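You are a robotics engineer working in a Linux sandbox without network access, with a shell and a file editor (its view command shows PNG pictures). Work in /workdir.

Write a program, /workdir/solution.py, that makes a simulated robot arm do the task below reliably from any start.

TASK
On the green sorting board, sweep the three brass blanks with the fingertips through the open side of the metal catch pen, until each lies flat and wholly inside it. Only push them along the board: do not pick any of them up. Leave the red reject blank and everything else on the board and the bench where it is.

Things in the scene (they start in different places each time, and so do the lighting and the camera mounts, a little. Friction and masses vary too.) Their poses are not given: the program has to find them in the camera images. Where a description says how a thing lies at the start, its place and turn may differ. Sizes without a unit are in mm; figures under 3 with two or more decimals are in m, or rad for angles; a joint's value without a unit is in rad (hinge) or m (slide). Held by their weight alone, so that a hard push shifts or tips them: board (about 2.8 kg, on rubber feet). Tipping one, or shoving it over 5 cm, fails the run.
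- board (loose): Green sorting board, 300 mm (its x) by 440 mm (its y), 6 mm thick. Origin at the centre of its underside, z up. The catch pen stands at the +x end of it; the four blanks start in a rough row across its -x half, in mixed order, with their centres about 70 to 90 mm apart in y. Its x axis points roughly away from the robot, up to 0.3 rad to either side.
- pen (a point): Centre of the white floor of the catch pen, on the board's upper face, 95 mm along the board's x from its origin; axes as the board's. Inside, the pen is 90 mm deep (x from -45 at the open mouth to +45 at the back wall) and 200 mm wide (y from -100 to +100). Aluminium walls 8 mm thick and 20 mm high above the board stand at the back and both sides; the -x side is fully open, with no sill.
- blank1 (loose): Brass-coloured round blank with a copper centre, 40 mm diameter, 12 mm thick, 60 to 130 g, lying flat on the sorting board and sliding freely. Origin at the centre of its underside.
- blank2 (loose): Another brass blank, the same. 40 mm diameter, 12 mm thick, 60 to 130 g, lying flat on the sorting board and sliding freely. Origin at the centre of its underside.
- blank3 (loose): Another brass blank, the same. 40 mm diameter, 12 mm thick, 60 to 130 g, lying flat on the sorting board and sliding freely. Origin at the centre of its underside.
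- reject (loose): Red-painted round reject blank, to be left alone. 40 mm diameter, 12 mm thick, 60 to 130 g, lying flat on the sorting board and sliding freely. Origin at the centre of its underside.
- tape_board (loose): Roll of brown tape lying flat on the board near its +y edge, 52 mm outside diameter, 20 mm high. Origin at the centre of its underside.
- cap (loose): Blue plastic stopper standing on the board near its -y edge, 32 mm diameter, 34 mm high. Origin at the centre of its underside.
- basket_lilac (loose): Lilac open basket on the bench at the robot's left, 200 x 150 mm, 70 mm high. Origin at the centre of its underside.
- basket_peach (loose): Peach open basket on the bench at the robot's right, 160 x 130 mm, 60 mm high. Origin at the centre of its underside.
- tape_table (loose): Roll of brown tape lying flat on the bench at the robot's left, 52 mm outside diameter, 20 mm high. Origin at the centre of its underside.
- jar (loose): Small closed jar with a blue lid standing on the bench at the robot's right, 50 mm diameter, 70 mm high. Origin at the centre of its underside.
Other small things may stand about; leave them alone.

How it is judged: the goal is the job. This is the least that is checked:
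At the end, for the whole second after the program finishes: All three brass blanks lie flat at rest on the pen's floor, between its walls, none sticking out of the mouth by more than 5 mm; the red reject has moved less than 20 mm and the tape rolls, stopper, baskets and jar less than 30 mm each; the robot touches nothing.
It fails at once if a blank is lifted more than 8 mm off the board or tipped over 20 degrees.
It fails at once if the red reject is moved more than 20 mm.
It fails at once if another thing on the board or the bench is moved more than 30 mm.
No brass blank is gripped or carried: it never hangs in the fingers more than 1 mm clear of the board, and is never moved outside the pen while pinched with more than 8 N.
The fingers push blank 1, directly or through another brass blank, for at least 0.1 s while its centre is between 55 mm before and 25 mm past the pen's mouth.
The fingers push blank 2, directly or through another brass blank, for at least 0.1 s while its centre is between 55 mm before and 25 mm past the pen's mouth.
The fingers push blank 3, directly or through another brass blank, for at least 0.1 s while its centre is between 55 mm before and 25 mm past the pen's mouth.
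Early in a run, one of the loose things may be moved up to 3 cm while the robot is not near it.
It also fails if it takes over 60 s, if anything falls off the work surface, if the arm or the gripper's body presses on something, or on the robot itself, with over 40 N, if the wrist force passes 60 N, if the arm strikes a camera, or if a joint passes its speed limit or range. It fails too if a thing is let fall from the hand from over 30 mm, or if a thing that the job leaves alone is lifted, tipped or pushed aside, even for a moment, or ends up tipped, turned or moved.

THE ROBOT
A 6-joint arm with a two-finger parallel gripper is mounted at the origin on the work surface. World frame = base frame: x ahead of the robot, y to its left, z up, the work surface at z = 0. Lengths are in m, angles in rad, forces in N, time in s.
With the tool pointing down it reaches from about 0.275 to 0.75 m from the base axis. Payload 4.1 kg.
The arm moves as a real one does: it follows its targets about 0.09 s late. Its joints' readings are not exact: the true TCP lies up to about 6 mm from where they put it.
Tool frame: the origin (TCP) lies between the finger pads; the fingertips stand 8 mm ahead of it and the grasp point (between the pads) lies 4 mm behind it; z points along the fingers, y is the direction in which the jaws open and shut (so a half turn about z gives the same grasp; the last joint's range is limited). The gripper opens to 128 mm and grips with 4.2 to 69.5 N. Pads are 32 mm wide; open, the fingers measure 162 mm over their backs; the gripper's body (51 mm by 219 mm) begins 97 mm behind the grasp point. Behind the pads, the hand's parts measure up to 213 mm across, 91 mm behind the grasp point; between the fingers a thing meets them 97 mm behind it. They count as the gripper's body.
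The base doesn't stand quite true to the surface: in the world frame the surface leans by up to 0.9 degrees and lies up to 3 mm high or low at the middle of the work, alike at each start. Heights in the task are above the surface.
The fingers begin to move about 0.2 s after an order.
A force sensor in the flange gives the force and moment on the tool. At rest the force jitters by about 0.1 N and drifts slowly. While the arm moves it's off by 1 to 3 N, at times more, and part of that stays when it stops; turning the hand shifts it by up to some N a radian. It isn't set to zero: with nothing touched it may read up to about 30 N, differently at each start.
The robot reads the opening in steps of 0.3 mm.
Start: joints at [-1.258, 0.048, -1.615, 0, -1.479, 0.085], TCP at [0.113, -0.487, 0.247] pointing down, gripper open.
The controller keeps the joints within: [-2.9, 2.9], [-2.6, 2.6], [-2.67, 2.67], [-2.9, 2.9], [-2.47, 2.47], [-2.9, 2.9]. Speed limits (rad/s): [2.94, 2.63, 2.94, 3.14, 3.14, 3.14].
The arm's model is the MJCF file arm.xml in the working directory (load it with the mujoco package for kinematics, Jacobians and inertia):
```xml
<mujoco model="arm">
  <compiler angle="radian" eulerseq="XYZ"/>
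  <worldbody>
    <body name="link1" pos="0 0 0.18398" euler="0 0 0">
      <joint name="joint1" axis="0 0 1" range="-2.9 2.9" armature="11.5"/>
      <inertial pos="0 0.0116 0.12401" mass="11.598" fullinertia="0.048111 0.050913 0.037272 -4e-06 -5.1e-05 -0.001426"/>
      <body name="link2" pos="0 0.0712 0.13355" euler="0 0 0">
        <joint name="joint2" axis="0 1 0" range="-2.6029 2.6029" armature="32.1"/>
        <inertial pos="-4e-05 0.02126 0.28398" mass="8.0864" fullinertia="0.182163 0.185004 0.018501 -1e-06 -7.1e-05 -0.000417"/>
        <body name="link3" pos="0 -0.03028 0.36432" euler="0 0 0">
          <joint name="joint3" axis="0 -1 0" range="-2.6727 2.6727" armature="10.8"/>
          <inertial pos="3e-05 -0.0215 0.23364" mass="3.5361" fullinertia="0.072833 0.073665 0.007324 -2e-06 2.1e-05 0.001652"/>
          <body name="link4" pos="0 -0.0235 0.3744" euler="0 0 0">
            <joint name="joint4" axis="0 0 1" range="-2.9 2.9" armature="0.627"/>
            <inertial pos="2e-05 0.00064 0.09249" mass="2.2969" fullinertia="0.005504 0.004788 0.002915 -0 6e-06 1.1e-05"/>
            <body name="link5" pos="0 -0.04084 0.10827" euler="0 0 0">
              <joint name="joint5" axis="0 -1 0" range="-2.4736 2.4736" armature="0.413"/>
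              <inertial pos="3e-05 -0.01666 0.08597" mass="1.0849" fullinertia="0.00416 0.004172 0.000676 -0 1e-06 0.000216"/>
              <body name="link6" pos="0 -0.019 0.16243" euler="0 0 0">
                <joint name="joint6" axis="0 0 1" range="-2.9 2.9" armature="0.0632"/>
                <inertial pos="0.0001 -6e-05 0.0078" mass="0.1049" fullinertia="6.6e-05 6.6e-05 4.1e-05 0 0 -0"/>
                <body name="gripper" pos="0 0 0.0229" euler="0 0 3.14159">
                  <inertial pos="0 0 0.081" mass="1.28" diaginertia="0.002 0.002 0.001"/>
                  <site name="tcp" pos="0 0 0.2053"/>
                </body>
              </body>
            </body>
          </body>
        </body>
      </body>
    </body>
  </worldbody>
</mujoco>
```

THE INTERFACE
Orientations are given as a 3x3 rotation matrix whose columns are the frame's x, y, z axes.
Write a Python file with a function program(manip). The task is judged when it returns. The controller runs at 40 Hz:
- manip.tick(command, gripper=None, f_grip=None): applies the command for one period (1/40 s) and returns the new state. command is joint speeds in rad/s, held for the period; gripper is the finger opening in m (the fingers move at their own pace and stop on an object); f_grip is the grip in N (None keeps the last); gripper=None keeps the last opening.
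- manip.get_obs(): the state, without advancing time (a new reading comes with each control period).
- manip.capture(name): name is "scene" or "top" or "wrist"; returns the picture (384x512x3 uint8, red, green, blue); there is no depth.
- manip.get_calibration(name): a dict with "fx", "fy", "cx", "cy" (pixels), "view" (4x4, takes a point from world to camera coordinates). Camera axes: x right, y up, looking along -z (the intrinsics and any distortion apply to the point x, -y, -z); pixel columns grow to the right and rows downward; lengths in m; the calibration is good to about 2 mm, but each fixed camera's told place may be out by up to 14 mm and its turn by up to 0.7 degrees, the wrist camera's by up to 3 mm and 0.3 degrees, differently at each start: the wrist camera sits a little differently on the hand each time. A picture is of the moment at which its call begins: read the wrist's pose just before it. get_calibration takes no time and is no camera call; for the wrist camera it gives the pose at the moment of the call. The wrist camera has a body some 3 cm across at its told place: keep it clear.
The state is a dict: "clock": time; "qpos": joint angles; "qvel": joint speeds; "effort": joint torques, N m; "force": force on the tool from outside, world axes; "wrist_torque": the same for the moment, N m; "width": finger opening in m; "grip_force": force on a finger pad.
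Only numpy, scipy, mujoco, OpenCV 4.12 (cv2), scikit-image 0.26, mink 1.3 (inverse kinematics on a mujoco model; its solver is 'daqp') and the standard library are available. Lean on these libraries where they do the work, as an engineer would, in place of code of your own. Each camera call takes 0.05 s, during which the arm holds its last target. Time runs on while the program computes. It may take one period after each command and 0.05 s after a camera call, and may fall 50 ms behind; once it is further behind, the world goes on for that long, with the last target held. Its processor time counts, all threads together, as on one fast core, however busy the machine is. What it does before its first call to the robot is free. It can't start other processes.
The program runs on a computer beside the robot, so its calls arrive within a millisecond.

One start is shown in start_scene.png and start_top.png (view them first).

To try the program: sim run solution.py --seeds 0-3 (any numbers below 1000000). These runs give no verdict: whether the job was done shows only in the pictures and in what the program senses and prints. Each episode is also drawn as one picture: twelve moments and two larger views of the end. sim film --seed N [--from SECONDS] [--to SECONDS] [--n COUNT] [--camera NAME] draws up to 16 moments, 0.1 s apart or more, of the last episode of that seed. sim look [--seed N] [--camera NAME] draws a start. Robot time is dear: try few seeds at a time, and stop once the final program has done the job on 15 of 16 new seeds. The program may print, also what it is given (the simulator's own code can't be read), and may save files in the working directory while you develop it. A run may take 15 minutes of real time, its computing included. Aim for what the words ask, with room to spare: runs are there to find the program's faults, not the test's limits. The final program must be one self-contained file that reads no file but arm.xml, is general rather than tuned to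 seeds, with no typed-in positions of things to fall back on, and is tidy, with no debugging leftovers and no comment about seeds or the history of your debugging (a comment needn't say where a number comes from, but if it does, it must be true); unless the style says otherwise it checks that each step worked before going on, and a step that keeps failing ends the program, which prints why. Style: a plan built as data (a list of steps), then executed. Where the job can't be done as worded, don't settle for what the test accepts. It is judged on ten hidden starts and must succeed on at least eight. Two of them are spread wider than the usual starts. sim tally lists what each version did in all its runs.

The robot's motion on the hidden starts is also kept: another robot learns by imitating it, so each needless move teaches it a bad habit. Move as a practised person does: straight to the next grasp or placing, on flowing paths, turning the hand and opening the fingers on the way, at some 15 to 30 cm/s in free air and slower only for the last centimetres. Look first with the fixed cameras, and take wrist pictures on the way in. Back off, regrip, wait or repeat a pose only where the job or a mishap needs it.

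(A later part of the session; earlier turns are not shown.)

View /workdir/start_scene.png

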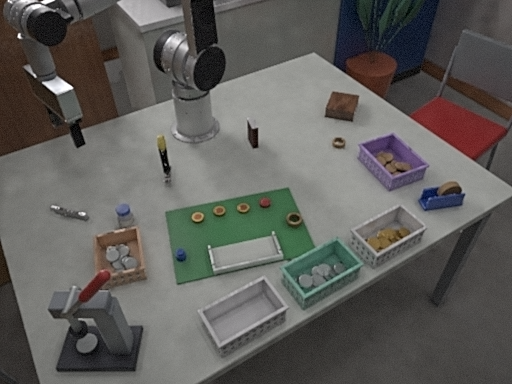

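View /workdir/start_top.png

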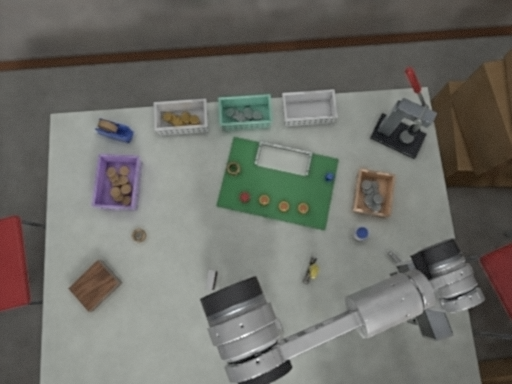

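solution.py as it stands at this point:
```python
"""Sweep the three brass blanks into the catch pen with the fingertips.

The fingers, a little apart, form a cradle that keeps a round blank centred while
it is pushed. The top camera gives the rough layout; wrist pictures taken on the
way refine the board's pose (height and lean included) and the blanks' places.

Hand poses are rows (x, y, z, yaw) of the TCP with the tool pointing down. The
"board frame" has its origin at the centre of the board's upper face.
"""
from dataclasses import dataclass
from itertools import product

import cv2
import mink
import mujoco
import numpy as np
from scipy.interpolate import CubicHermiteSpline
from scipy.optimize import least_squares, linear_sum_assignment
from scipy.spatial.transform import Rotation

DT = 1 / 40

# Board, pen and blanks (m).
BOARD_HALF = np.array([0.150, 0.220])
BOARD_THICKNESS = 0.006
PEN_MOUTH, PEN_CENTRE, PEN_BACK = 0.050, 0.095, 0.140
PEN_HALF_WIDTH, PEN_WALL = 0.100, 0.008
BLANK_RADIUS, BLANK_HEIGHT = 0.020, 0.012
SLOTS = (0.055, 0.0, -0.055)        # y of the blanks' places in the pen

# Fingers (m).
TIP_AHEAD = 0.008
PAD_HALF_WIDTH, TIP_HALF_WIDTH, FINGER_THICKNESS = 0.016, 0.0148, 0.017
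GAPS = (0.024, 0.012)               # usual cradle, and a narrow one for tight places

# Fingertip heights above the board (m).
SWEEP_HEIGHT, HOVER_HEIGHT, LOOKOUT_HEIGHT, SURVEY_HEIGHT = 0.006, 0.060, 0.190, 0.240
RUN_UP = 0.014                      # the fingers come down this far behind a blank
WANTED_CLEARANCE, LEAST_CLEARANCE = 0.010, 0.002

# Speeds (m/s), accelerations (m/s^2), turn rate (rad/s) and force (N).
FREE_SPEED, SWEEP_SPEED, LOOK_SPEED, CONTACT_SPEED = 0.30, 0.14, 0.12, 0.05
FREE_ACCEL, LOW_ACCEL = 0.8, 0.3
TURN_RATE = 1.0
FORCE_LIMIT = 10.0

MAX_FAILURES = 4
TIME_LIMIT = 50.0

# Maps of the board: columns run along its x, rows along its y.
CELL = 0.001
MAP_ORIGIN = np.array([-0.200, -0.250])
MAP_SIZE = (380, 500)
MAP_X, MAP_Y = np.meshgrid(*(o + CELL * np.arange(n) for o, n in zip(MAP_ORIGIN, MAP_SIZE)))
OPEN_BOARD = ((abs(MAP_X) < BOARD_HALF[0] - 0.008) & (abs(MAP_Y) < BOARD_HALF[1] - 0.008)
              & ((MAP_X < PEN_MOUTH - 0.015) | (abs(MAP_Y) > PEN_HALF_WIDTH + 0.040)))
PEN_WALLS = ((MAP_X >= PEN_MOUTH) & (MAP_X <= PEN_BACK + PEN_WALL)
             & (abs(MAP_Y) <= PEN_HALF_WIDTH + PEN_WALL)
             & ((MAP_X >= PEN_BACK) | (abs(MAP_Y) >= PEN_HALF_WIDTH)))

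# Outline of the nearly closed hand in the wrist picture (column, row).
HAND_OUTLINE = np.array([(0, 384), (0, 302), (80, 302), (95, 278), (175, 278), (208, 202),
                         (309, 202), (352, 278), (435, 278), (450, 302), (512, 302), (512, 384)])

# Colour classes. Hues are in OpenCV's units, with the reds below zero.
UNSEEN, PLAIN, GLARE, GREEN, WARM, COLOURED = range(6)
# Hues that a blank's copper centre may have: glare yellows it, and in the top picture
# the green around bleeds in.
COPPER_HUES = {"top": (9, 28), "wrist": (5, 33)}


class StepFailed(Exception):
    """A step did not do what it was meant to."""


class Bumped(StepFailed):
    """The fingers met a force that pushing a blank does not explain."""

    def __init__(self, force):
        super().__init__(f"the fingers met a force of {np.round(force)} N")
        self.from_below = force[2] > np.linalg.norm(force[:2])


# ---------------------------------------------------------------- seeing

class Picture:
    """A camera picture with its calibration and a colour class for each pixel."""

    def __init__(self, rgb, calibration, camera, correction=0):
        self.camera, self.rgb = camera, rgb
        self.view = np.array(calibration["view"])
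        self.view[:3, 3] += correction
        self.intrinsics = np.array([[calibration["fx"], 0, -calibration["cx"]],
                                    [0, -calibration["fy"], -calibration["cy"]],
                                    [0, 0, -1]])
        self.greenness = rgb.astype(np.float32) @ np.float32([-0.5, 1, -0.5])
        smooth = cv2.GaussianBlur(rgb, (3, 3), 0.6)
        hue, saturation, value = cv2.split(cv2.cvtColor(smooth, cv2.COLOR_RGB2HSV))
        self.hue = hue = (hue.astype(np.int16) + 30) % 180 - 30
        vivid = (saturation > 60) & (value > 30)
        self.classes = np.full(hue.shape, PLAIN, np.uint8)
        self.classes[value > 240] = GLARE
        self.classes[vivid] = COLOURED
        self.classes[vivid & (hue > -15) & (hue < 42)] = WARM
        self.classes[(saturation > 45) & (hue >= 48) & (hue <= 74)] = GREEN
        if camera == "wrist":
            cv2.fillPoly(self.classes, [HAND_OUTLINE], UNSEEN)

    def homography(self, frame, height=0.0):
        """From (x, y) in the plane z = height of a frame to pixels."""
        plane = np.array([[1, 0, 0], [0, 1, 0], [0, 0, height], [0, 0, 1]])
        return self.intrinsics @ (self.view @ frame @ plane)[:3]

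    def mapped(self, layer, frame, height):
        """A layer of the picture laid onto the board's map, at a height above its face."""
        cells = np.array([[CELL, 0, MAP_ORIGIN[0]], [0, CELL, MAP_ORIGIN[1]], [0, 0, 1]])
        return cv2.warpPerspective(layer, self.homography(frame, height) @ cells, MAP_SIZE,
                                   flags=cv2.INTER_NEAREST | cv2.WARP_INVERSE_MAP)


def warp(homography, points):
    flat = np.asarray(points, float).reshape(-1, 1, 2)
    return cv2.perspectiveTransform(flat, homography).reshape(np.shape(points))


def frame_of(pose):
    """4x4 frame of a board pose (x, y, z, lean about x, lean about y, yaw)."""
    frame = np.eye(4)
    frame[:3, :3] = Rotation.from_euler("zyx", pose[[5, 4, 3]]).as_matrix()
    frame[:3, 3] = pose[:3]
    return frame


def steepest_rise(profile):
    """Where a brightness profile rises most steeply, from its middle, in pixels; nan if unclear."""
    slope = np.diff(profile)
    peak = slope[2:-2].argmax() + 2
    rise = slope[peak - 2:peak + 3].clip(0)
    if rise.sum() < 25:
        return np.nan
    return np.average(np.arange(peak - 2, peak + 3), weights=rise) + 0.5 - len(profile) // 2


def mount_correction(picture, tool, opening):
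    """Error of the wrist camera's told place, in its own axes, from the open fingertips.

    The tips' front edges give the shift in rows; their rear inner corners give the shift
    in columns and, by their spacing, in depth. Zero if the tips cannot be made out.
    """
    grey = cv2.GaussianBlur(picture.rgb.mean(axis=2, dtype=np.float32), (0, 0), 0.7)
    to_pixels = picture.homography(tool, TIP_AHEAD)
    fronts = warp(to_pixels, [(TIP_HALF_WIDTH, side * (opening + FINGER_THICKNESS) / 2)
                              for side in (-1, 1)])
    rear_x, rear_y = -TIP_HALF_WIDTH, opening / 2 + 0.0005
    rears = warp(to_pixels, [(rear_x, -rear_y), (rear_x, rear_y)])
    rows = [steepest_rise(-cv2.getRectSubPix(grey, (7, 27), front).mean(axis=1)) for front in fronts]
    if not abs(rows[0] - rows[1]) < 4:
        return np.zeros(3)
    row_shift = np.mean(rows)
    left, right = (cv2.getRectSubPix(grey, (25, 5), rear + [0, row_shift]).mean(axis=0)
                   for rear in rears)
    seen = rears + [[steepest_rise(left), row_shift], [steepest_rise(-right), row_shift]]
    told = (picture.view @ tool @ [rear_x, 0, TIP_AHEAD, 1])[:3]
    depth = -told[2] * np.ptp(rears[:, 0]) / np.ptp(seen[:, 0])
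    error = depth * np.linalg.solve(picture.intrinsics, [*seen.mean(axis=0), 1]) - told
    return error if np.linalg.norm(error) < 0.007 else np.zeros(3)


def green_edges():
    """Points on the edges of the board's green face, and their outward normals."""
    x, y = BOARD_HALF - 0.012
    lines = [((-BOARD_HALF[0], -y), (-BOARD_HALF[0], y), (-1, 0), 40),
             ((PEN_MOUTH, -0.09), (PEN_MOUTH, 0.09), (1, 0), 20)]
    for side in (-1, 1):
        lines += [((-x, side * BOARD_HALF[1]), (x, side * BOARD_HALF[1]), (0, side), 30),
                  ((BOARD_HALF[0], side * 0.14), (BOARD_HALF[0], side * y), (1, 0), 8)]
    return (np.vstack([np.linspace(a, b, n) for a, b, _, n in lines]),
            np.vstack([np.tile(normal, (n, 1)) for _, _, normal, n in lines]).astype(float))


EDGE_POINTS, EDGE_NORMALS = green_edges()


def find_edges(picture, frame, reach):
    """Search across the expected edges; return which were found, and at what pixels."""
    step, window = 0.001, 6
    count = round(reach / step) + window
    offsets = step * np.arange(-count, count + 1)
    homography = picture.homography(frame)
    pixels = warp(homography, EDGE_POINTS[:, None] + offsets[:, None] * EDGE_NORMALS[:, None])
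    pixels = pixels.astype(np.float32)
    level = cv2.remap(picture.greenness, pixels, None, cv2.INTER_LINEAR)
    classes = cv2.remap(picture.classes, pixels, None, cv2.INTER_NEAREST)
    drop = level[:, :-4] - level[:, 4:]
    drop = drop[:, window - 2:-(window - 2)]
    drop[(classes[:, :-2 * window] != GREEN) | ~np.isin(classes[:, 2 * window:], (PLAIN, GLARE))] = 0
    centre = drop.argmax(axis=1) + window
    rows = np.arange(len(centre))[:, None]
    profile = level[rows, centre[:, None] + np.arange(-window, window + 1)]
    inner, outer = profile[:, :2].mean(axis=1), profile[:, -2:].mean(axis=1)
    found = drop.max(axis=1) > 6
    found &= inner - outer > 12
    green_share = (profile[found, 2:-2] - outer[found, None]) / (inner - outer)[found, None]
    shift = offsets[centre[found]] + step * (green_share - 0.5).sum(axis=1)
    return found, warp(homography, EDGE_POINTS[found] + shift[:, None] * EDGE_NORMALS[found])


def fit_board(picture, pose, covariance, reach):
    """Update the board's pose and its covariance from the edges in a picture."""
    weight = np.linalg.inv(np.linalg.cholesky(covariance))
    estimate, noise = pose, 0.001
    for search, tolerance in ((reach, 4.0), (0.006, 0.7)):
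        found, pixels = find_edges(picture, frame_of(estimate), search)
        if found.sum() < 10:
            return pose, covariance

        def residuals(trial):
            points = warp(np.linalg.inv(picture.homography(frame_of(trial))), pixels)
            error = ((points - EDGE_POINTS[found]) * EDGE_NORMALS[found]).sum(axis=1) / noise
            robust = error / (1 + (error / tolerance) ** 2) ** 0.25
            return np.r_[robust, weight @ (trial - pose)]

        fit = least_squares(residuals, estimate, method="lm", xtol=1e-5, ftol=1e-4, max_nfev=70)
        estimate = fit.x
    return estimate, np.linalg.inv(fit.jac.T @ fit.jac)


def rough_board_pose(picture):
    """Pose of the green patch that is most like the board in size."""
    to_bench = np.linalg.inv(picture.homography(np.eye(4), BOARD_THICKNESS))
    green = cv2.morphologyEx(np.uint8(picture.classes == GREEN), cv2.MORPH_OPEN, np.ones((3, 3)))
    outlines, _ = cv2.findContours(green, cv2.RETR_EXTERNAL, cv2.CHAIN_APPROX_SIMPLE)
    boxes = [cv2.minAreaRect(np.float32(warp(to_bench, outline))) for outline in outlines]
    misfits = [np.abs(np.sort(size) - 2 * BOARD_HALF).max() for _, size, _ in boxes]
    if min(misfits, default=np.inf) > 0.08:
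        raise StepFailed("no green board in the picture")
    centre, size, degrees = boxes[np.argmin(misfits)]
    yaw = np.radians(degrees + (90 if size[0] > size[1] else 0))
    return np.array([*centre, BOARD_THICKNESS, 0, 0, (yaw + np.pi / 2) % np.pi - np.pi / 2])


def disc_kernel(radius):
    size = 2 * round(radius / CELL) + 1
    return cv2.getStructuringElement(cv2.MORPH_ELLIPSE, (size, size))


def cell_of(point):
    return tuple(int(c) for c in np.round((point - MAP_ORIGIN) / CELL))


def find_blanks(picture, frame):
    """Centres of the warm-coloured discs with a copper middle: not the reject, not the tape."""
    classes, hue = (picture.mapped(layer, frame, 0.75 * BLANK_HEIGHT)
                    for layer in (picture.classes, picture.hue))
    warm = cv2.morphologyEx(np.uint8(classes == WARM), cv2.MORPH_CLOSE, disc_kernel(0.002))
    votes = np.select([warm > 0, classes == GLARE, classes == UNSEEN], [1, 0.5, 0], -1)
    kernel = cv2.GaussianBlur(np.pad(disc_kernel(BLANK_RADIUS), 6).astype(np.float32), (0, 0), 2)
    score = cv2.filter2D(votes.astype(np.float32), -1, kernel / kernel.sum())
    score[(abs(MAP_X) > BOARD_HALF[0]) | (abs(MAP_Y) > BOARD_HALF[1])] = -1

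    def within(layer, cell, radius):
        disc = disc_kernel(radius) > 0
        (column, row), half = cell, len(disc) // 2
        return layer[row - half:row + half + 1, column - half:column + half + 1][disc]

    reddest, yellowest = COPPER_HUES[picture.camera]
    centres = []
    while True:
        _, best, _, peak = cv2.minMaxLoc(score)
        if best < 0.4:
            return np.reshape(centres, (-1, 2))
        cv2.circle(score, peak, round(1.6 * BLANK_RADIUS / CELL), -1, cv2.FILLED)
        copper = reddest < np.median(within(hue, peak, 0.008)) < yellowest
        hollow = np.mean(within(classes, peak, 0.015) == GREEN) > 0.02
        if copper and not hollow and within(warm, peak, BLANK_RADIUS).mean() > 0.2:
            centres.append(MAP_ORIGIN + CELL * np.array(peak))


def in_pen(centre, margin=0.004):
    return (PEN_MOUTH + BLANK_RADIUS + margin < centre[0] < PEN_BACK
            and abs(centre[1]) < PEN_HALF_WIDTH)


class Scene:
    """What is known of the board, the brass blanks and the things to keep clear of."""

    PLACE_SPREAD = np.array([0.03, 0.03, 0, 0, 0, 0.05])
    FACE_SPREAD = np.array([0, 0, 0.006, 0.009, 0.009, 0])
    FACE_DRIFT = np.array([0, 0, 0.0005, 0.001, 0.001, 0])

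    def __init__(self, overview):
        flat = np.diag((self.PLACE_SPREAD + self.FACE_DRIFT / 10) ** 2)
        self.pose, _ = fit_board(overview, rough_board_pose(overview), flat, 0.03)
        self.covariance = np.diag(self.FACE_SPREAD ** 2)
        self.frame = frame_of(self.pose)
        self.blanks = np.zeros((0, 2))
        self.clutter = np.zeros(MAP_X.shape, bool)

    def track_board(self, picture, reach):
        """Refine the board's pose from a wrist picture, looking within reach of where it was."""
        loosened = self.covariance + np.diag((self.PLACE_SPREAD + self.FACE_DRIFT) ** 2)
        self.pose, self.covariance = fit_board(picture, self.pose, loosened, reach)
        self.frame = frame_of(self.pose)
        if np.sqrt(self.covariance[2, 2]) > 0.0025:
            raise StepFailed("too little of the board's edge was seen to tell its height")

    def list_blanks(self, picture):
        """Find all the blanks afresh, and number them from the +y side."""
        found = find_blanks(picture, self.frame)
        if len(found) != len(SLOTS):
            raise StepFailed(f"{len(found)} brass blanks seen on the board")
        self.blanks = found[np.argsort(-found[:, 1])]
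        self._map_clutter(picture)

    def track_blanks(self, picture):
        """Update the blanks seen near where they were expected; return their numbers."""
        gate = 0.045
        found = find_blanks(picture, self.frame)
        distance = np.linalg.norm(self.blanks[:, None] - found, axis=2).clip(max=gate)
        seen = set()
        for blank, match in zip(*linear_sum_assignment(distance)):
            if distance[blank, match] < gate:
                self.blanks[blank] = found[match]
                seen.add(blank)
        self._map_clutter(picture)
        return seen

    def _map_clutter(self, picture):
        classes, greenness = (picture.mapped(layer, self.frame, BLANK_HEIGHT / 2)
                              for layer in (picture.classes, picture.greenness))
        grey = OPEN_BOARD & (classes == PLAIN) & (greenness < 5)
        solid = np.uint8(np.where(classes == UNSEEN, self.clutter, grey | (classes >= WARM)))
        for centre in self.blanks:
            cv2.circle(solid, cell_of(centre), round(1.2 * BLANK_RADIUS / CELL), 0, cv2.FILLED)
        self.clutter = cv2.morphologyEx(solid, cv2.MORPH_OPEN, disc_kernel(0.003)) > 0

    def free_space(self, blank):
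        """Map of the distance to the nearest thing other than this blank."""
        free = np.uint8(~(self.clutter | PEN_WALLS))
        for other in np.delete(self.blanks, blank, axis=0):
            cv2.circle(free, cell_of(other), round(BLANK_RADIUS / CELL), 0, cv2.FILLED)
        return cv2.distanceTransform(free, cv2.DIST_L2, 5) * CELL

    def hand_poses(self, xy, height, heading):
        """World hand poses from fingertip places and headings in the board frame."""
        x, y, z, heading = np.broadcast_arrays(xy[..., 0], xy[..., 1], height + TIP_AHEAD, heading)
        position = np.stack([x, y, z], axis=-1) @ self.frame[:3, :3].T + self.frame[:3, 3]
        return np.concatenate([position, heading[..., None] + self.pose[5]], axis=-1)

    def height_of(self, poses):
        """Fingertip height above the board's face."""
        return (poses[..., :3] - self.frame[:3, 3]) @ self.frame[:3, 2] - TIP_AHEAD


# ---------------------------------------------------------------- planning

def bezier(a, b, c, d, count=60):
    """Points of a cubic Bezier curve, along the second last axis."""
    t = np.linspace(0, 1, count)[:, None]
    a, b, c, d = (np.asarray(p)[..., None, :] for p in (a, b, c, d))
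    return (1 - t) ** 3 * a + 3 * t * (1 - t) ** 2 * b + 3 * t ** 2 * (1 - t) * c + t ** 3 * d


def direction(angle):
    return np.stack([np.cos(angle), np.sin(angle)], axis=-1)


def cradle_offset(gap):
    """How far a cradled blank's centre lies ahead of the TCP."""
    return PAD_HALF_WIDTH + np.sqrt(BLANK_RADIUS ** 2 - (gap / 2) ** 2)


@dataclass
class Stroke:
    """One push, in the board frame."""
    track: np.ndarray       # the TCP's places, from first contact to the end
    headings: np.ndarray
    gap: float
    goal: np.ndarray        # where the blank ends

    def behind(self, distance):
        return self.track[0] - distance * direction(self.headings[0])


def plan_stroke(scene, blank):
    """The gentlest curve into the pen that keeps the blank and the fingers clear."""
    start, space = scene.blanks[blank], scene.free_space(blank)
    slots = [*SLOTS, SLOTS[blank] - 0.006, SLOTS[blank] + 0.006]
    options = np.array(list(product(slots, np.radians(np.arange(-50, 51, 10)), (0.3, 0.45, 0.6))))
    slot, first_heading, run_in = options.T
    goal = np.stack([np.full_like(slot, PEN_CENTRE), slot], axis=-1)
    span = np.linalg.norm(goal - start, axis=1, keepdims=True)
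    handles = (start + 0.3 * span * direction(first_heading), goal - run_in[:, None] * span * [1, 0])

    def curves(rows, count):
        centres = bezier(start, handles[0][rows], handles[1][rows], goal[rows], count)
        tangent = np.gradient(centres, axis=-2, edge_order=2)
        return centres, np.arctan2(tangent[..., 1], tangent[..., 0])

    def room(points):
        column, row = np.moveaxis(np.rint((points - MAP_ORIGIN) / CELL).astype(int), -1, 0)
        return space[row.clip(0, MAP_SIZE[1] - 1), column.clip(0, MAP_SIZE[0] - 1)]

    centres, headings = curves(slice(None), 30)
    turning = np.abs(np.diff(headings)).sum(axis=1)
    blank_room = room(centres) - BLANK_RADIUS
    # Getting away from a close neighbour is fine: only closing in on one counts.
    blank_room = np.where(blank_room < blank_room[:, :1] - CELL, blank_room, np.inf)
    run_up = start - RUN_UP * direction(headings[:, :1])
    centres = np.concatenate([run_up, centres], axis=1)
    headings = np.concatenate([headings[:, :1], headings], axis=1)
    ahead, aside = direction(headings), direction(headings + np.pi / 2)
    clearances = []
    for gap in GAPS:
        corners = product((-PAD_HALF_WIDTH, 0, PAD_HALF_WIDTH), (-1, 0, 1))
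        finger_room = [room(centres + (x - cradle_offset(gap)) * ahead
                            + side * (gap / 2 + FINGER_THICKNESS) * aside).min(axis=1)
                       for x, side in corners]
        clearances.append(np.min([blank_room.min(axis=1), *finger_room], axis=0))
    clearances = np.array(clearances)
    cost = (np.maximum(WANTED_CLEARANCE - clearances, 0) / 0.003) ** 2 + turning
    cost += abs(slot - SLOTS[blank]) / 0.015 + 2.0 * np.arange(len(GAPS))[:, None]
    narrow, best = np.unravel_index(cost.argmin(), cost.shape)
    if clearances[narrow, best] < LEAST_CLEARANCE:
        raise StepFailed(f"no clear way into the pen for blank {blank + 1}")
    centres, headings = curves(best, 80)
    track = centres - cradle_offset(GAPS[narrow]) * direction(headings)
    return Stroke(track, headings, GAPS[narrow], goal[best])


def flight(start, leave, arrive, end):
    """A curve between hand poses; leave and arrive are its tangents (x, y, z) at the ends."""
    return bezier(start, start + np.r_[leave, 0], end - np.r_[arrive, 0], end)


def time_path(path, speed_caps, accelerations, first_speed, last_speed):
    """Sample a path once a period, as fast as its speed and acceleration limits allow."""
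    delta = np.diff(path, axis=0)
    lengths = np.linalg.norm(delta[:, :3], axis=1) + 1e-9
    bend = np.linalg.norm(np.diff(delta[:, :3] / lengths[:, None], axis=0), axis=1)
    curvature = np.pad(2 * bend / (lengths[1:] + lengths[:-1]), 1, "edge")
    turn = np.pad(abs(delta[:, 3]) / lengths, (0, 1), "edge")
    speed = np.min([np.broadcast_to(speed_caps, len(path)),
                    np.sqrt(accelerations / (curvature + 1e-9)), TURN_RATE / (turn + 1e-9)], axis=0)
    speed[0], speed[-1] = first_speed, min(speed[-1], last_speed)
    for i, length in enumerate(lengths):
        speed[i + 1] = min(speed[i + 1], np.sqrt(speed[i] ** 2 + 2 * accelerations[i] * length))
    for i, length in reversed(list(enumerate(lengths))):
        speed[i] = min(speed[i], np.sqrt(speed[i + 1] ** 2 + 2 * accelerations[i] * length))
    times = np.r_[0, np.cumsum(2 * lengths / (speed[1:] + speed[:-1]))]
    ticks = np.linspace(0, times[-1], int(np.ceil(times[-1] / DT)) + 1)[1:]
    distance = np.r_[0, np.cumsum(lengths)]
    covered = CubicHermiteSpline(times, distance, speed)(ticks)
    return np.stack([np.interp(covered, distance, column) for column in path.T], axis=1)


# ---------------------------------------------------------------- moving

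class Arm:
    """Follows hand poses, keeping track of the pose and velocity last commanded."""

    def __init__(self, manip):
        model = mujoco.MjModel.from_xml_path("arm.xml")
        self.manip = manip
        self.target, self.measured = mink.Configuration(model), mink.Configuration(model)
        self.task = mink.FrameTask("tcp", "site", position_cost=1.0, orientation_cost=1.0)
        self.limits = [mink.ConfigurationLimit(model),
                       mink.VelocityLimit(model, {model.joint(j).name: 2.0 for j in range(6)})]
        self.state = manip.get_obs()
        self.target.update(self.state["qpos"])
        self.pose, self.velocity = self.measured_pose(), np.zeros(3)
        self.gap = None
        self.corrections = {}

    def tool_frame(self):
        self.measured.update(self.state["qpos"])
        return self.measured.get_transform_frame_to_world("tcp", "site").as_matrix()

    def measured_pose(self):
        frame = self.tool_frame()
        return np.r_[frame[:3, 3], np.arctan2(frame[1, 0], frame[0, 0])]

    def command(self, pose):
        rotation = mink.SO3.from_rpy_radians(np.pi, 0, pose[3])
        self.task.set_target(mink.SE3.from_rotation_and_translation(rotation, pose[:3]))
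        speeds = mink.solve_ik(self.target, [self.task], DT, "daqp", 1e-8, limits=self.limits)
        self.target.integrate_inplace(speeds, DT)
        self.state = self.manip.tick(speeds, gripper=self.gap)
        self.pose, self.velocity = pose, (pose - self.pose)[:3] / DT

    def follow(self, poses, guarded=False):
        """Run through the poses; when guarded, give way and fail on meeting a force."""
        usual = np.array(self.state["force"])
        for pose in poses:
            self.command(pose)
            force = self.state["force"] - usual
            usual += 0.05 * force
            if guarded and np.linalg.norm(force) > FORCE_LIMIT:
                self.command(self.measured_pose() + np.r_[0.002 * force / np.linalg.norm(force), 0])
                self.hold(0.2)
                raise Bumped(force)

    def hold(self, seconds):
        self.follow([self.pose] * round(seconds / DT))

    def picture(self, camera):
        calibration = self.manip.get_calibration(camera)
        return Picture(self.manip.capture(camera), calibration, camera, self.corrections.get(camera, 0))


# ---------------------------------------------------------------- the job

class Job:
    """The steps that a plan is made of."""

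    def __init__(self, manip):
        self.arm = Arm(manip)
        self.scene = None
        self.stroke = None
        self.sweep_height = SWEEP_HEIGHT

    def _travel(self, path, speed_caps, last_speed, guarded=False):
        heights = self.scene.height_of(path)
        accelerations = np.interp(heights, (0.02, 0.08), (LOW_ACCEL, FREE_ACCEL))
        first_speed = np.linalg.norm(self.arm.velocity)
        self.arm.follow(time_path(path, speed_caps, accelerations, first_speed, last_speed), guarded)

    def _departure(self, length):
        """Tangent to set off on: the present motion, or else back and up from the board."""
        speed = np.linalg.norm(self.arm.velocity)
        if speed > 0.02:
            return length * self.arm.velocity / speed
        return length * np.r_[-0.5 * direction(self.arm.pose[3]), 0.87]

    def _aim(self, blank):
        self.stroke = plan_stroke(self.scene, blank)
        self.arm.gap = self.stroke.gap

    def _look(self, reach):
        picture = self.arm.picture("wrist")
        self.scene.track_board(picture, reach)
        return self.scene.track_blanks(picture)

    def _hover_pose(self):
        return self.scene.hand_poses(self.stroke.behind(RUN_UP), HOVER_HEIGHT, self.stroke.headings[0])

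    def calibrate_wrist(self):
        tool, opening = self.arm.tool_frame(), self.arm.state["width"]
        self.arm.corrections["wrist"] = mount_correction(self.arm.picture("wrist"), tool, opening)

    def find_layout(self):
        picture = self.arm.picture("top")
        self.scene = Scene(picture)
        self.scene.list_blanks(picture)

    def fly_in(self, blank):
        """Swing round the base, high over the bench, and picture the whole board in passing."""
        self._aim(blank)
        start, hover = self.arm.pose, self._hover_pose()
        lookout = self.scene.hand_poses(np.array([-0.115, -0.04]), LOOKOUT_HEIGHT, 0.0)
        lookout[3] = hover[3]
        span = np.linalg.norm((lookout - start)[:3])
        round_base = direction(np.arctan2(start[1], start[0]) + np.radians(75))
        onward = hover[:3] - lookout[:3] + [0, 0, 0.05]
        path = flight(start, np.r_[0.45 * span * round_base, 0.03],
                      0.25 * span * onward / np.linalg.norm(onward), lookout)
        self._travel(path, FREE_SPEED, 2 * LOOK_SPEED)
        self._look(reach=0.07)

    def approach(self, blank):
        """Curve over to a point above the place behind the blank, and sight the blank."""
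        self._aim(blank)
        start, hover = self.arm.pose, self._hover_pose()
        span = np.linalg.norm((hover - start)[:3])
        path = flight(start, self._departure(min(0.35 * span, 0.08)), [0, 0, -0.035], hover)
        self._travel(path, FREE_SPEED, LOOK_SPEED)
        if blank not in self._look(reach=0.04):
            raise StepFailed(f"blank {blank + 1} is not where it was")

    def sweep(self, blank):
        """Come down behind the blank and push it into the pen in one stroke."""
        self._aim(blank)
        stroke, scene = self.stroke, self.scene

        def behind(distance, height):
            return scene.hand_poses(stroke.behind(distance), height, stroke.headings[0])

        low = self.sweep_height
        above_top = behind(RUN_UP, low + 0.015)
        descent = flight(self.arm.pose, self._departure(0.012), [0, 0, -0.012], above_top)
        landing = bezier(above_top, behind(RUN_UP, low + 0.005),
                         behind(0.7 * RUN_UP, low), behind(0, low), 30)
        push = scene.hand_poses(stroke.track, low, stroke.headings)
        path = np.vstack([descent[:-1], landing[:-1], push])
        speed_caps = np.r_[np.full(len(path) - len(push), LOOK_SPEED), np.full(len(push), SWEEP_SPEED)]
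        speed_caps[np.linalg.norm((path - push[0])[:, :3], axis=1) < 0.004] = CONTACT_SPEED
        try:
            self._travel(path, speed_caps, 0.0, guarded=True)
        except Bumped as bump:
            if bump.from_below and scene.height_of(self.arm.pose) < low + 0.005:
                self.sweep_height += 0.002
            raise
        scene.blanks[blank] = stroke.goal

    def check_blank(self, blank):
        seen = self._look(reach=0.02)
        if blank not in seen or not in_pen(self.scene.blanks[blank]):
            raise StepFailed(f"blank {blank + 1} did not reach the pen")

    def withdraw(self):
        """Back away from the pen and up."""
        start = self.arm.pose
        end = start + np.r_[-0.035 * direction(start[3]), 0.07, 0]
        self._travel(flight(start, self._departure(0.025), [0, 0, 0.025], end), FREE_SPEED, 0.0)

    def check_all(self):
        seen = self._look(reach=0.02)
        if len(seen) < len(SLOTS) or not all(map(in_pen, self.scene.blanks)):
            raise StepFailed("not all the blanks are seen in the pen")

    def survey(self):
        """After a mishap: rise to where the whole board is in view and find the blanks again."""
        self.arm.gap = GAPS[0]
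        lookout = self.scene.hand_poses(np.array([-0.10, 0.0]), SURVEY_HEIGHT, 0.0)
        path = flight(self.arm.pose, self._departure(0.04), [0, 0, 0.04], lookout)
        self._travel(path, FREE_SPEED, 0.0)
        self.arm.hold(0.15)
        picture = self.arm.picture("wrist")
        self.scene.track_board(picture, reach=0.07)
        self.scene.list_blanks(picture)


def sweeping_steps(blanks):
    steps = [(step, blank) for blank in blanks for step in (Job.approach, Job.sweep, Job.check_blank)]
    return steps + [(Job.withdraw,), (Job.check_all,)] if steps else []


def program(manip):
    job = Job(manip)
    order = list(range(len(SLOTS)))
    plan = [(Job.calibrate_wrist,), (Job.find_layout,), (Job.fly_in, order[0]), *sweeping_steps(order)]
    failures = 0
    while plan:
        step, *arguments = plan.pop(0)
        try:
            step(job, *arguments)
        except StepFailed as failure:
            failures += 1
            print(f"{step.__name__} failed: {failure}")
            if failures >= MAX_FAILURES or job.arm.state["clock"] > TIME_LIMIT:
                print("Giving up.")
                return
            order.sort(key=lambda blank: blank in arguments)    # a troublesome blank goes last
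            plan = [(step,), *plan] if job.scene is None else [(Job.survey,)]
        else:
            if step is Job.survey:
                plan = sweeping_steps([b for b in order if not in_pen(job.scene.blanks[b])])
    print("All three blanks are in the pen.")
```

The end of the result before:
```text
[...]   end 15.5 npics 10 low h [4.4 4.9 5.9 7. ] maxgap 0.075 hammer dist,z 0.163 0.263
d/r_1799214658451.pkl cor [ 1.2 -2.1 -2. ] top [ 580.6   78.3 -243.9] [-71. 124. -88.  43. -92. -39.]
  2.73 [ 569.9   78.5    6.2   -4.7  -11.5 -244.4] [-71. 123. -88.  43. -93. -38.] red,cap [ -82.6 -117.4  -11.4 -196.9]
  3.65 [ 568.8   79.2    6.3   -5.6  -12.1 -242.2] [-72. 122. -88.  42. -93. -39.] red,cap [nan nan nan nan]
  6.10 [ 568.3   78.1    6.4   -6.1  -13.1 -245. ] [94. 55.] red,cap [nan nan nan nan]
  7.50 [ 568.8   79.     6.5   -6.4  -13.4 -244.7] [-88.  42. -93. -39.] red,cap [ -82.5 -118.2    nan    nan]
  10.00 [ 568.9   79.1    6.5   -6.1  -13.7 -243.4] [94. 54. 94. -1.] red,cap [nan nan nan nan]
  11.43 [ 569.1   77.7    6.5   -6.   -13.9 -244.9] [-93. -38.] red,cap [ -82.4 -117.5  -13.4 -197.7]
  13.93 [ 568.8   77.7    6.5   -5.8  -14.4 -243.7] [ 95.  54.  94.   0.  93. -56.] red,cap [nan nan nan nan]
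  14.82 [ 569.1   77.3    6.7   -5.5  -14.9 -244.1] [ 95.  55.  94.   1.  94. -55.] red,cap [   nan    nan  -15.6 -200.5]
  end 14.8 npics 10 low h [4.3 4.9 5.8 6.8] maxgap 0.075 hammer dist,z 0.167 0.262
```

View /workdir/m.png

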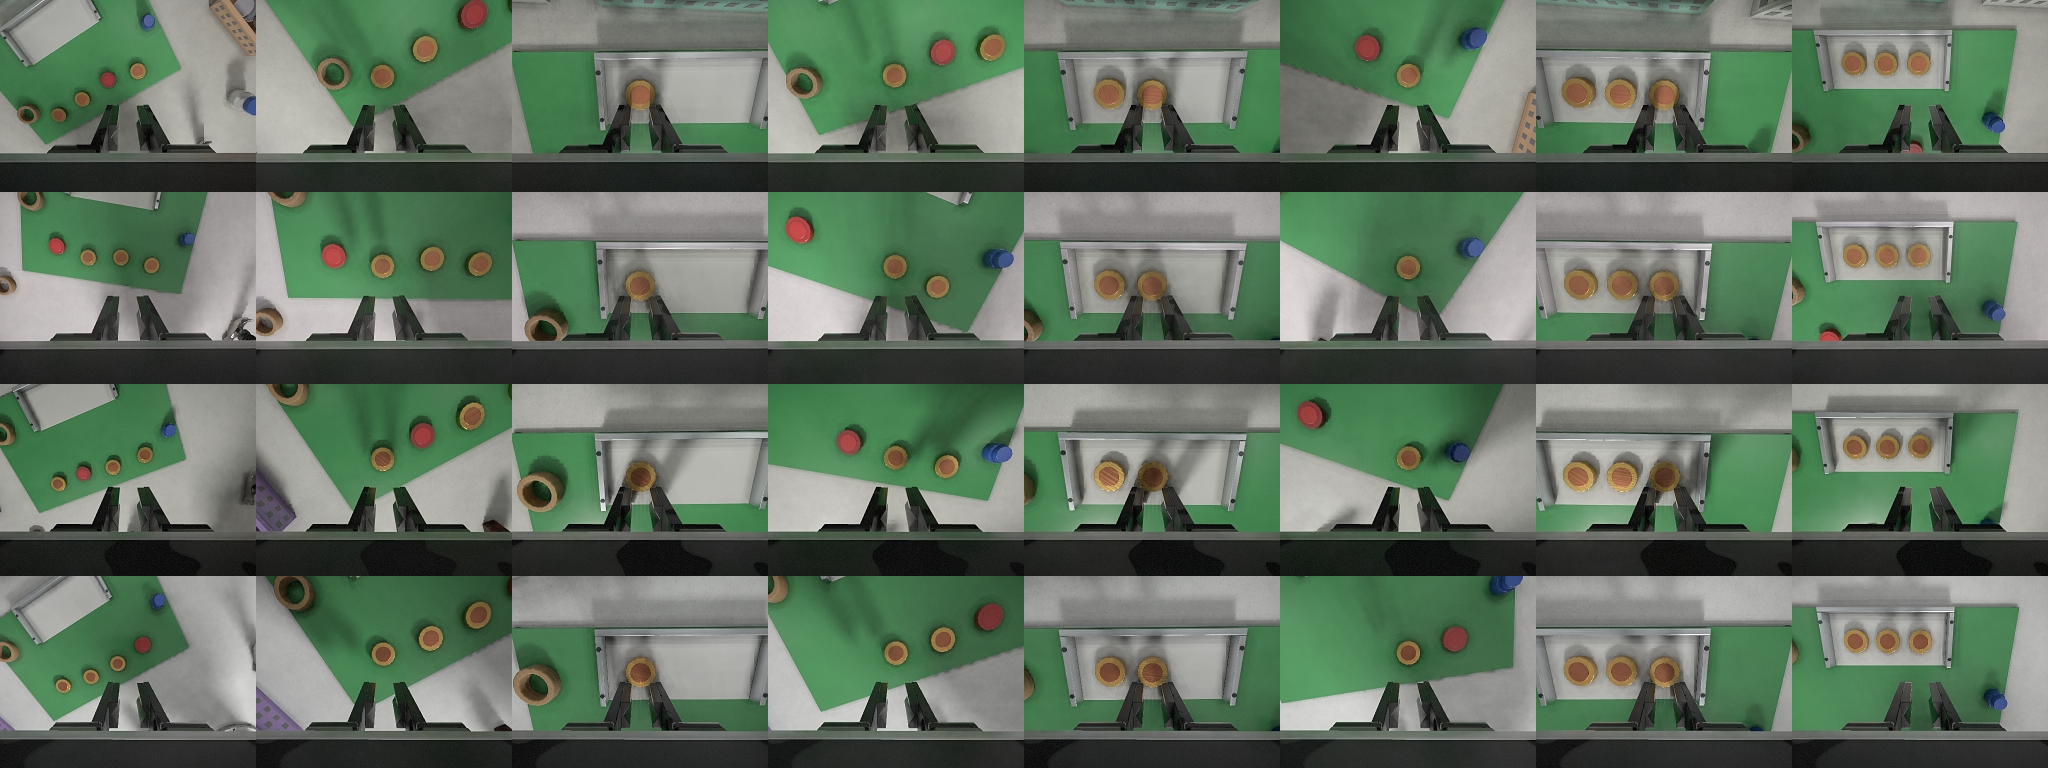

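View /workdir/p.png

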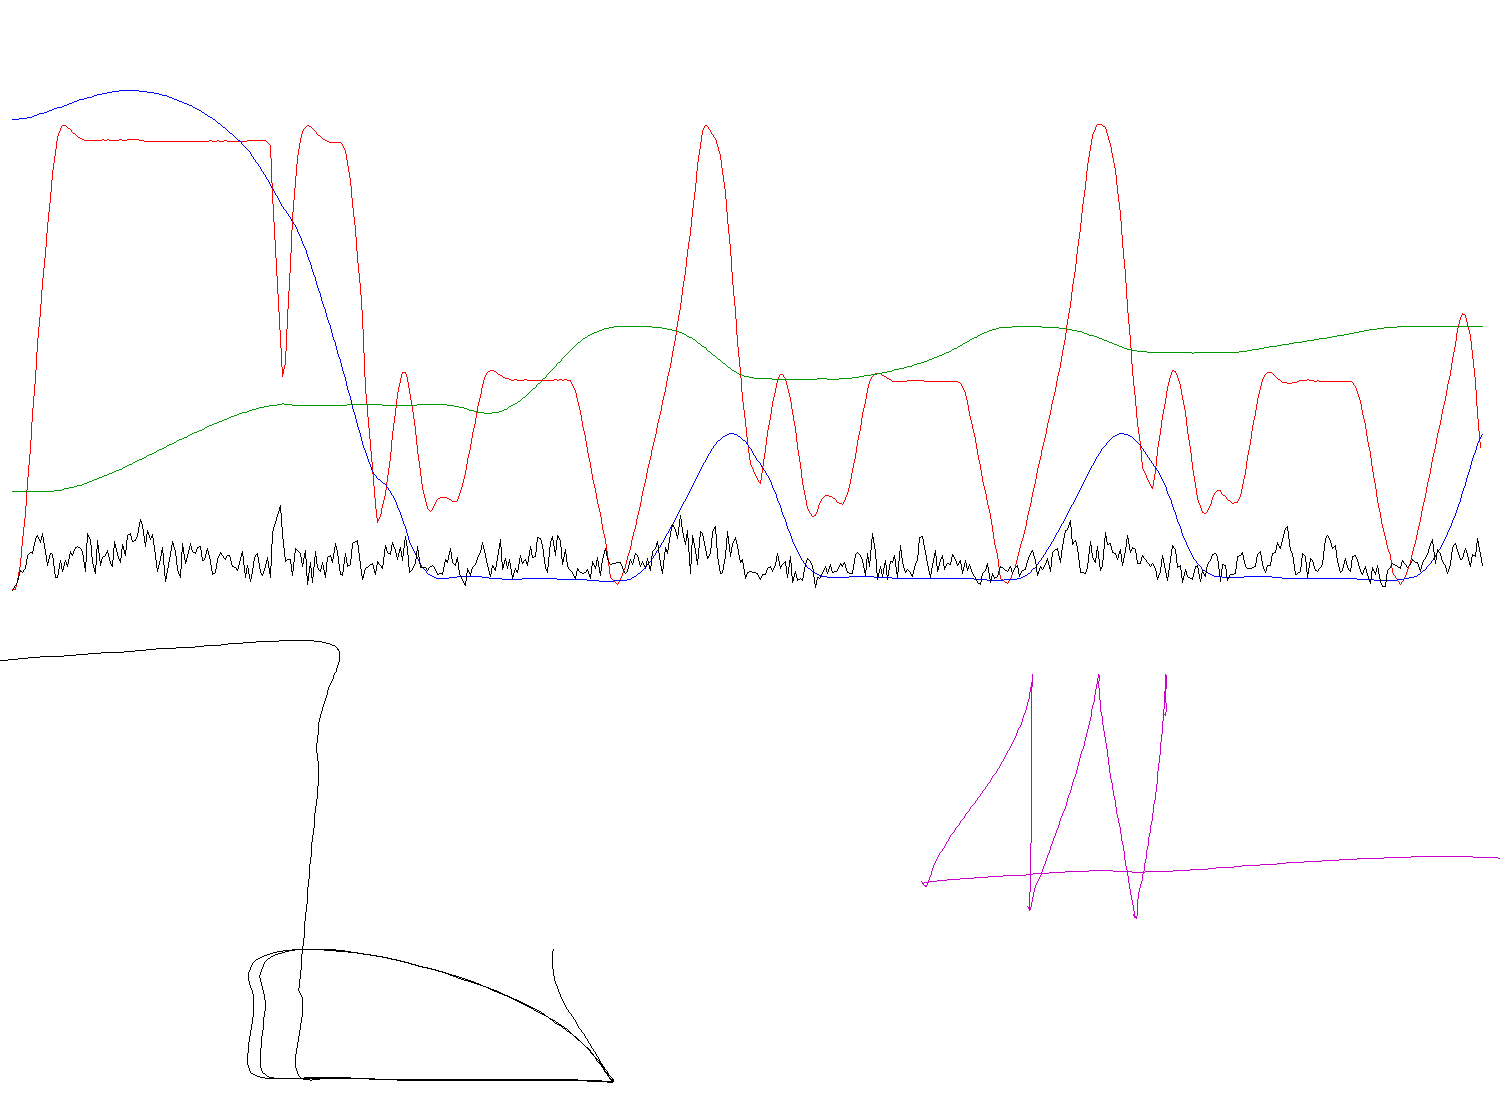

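```bash
cd /workdir; cat > mc.py <<'E'
import solution as S, numpy as np, cv2, collections
rng=np.random.default_rng(0)
def exact(st,obs):
    a,b=S.direction(st.headings),S.direction(st.headings+np.pi/2);tr=np.vstack([st.behind(S.RUN_UP),st.track]);a=np.vstack([a[:1],a]);b=np.vstack([b[:1],b]);m=1
    for c,r in obs:
        d=c-tr;x=np.abs((d*a).sum(1))-.016;y=np.abs((d*b).sum(1))-(st.gap/2+.017)
        m=min(m,(np.hypot(x.clip(0),y.clip(0))-r).min(),(np.linalg.norm(c-(tr+S.cradle_offset(st.gap)*a)[1:],axis=1)-r-.02).min())
    return m
for dist in(0,1):
  res=collections.Counter();cl=[];bad=[]
  for it in range(600):
    P=np.c_[rng.uniform(-.103,-.067,4),np.array([.12,.04,-.04,-.12])+rng.uniform(-.006,.006,4)]
    P=np.vstack([P,[rng.uniform(-.1,.09),.188],[rng.uniform(-.1,.09),-.193]]);R=np.array([.02]*4+[.026,.016])
    if dist:
        k=rng.integers(6);P[k]+=rng.uniform(.02,.03)*S.direction(rng.uniform(0,6.3))
    G=np.linalg.norm(P[:,None]-P,axis=2)-R-R[:,None]+np.eye(6)
    if G.min()<.003:continue
    r=rng.integers(4);sc=S.Scene.__new__(S.Scene);B=np.delete(P[:4],r,0);sc.blanks=B[np.argsort(-B[:,1])]
    obs=[(P[i],R[i]) for i in(r,4,5)];sc.clutter=np.zeros(S.MAP_X.shape,bool)
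    for c,q in obs:sc.clutter|=np.hypot(S.MAP_X-c[0],S.MAP_Y-c[1])<q+.001
    todo=[0,1,2];fails=0
    while todo and fails<4:
        b=todo.pop(0)
        try:st=S.plan_stroke(sc,b)
        except S.StepFailed:fails+=1;todo.append(b);continue
        cl.append(exact(st,obs));res['narrow']+=st.gap<.02;res['offslot']+=abs(st.goal[1]-S.SLOTS[b])>.02;sc.blanks[b]=st.goal
    res['n']+=1;res['reorder']+=fails>0 and not todo;res['fail']+=bool(todo)
    if todo:bad.append(round(G.min()*1e3))
  print(dist,dict(res),np.percentile(cl,[0,1,5,50]).round(4),sorted(bad))
E
python mc.py
```

```text
0 {'narrow': 32, 'offslot': np.int64(0), 'n': 600, 'reorder': 0, 'fail': 0} [0.0025 0.0082 0.0116 0.0319] []
1 {'narrow': 73, 'offslot': np.int64(11), 'n': 589, 'reorder': 0, 'fail': 6} [0.002  0.0067 0.0099 0.0343] [5, 7, 9, 10, 11, 22]
```

```bash
cd /workdir; python - <<'E'
s=open('solution.py').read()
def rep(a,b):
    global s
    assert a in s,a
    s=s.replace(a,b)
rep("""    options = np.array(list(product(slots, np.radians(np.arange(-50, 51, 10)), (0.3, 0.45, 0.6))))
    slot, first_heading, run_in = options.T
""","""    first_headings = np.radians(np.arange(-50, 51, 10))
    options = product(slots, first_headings, (0.2, 0.35, 0.55), (0.3, 0.45, 0.6))
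    slot, first_heading, run_out, run_in = np.array(list(options)).T
""")
rep("""    handles = (start + 0.3 * span * direction(first_heading), goal - run_in[:, None] * span * [1, 0])
""","""    handles = (start + run_out[:, None] * span * direction(first_heading),
               goal - run_in[:, None] * span * [1, 0])
""")
rep("""    turning = np.abs(np.diff(headings)).sum(axis=1)
""","""    turns = np.abs(np.diff(headings))
    turning = turns.sum(axis=1) + 4 * turns.max(axis=1)
""")
rep("0.30, 0.14, 0.12, 0.05","0.30, 0.15, 0.10, 0.05")
rep("FREE_SPEED, 2 * LOOK_SPEED)","FREE_SPEED, 0.8 * FREE_SPEED)")
open('solution.py','w').write(s)
E
time python mc.py
(cat solution.py; echo "TOUCH=0; GAPS=(0.012,)"; cat wrap.txt) > devn.py
(cat solution.py; cat <<'E'
TOUCH=0
_ps=plan_stroke; _cut=[True]
def plan_stroke(scene, blank):
    s=_ps(scene,blank)
    if blank==1 and _cut[0]: s.track,s.headings=s.track[:52],s.headings[:52]
    return s
_sv=Job.survey
def survey(j): _cut[0]=False; _sv(j)
Job.survey=survey
E
cat wrap.txt) > devr.py; mv d/r_* old/; sim run devn.py --seeds 0-0; sim run devr.py --seeds 7-7; python ana.py v
```

View /workdir/m.png

```text
0 {'narrow': 23, 'offslot': np.int64(0), 'n': 600, 'reorder': 0, 'fail': 0} [0.0062 0.0087 0.0119 0.0321] []
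1 {'narrow': 60, 'offslot': np.int64(7), 'n': 589, 'reorder': 0, 'fail': 5} [0.0027 0.0072 0.0103 0.0341] [5, 7, 9, 10, 11]
seed 0: ran (15.4 s)
  peaks (forces smoothed over 0.04 s; joint_speed as a share of its limit): {'wrist_N': 2.5, 'joint_speed': 0.33}
  printed:
    All three blanks are in the pen.
seed 0 drawn, picture: /workdir/pics/film_16_0.png
1 run
seed 7: ran (20.35 s)
  peaks (forces smoothed over 0.04 s; joint_speed as a share of its limit): {'wrist_N': 2.48, 'joint_speed': 0.36}
  printed:
    check_blank failed: blank 2 did not reach the pen
    All three blanks are in the pen.
seed 7 drawn, picture: /workdir/pics/film_17_7.png
1 run
d/r_1799214780610.pkl cor [ 1.5 -2.  -0.7] top [ 557.7 -113.3 -299. ] [-74. 119. -74.  34. -83. -36.]
  2.10 [ 557.7 -112.7    7.8    0.9  -11.3 -286.7] [-75. 122. -75.  35. -84. -34.] red,cap [ -76. -115.   nan   nan]
  3.02 [ 558.  -111.4    7.9   -0.1  -12.3 -283.7] [-75. 121. -75.  35. -85. -35.] red,cap [nan nan nan nan]
  5.53 [ 555.8 -113.1    7.9   -0.3  -12.6 -287. ] [95. 57.] red,cap [nan nan nan nan]
  6.90 [ 557.5 -111.6    7.7   -1.5  -14.2 -285.9] [-75.  34. -85. -35.] red,cap [ -76.  -116.1    nan    nan]
  9.30 [ 556.1 -112.1    8.    -1.8  -15.  -286.1] [ 34. 177.  96.  55.  94.   1.] red,cap [nan nan nan nan]
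  10.70 [ 557.  -112.8    8.    -1.4  -16.1 -286.4] [-84. -35.] red,cap [ -75.8 -115.3    nan    nan]
  13.15 [ 555.8 -112.9    7.9   -1.4  -16.3 -285. ] [ 96.  55.  95.   1.  94. -55.] red,cap [   nan    nan   97.6 -197.7]
  14.05 [ 556.2 -112.3    8.4   -2.2  -17.1 -286. ] [ 96.  55.  95.   1.  95. -55.] red,cap [   nan    nan   99.6 -197.9]
  end 14.1 npics 10 low h [3.7 4.4 5.4 6.8] maxgap 0.075 hammer dist,z 0.169 0.249
d/r_1799214797212.pkl cor [ 0.1 -0.3 -0.6] top [ 596.9   95.6 -156.6] [ -70.  123.  -92.   39.  -91. -115.]
  2.80 [ 599.9  100.1    6.8    0.6   -9.6 -160.1] [ -71.  125.  -93.   40.  -92. -116.] red,cap [ -76.5  -40.   -11.5 -194.9]
  3.75 [ 600.3  101.1    6.9    0.1  -10.2 -158.7] [-71. 124. -94.  39.] red,cap [-76.9 -40.3   nan   nan]
  6.22 [ 598.5   99.2    6.8    0.1  -10.  -161.9] [95. 57.] red,cap [nan nan nan nan]
  7.65 [ 600.   100.9    6.9   -0.2  -10.8 -159.9] [ -93.   40.  -92. -117.] red,cap [-76.6 -40.4   nan   nan]
  9.82 [ 599.3  101.     6.9   -0.2  -10.8 -159.5] [95. 55. 38.  3.] red,cap [nan nan nan nan]
  11.50 [ 599.5  100.3    6.9   -1.   -13.8 -160. ] [  95.   56.   39.    4.  -92. -116.] red,cap [ -76.4  -40.3  -11.9 -197.5]
  12.82 [ 599.7   98.7    6.9   -1.1  -13.7 -160.8] [ -91. -115.] red,cap [ -76.3  -39.3   -9.9 -197. ]
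  15.35 [ 598.8   98.6    6.9   -1.   -13.9 -158.4] [ 96.  56.  41.   4.  94. -53.] red,cap [nan nan nan nan]
  16.48 [ 599.1   99.5    6.7   -1.   -14.2 -159.3] [ 96.  56.  39.   4.  95. -54.] red,cap [   nan    nan  -15.  -199.1]
  18.10 [ 598.8   99.2    6.9   -1.4  -14.5 -159.8] [ 96.  56.  93.   1.  95. -54.] red,cap [nan nan nan nan]
  19.00 [ 599.    99.2    6.6   -1.7  -14.7 -159.2] [ 96.  57.  94.   1.  95. -54.] red,cap [   nan    nan  -17.2 -202.2]
  end 19.0 npics 13 low h [4.6 5.3 6.3 7.6] maxgap 0.075 hammer dist,z 0.18 0.263

real	0m37.472s
user	0m34.597s
sys	0m3.200s
```

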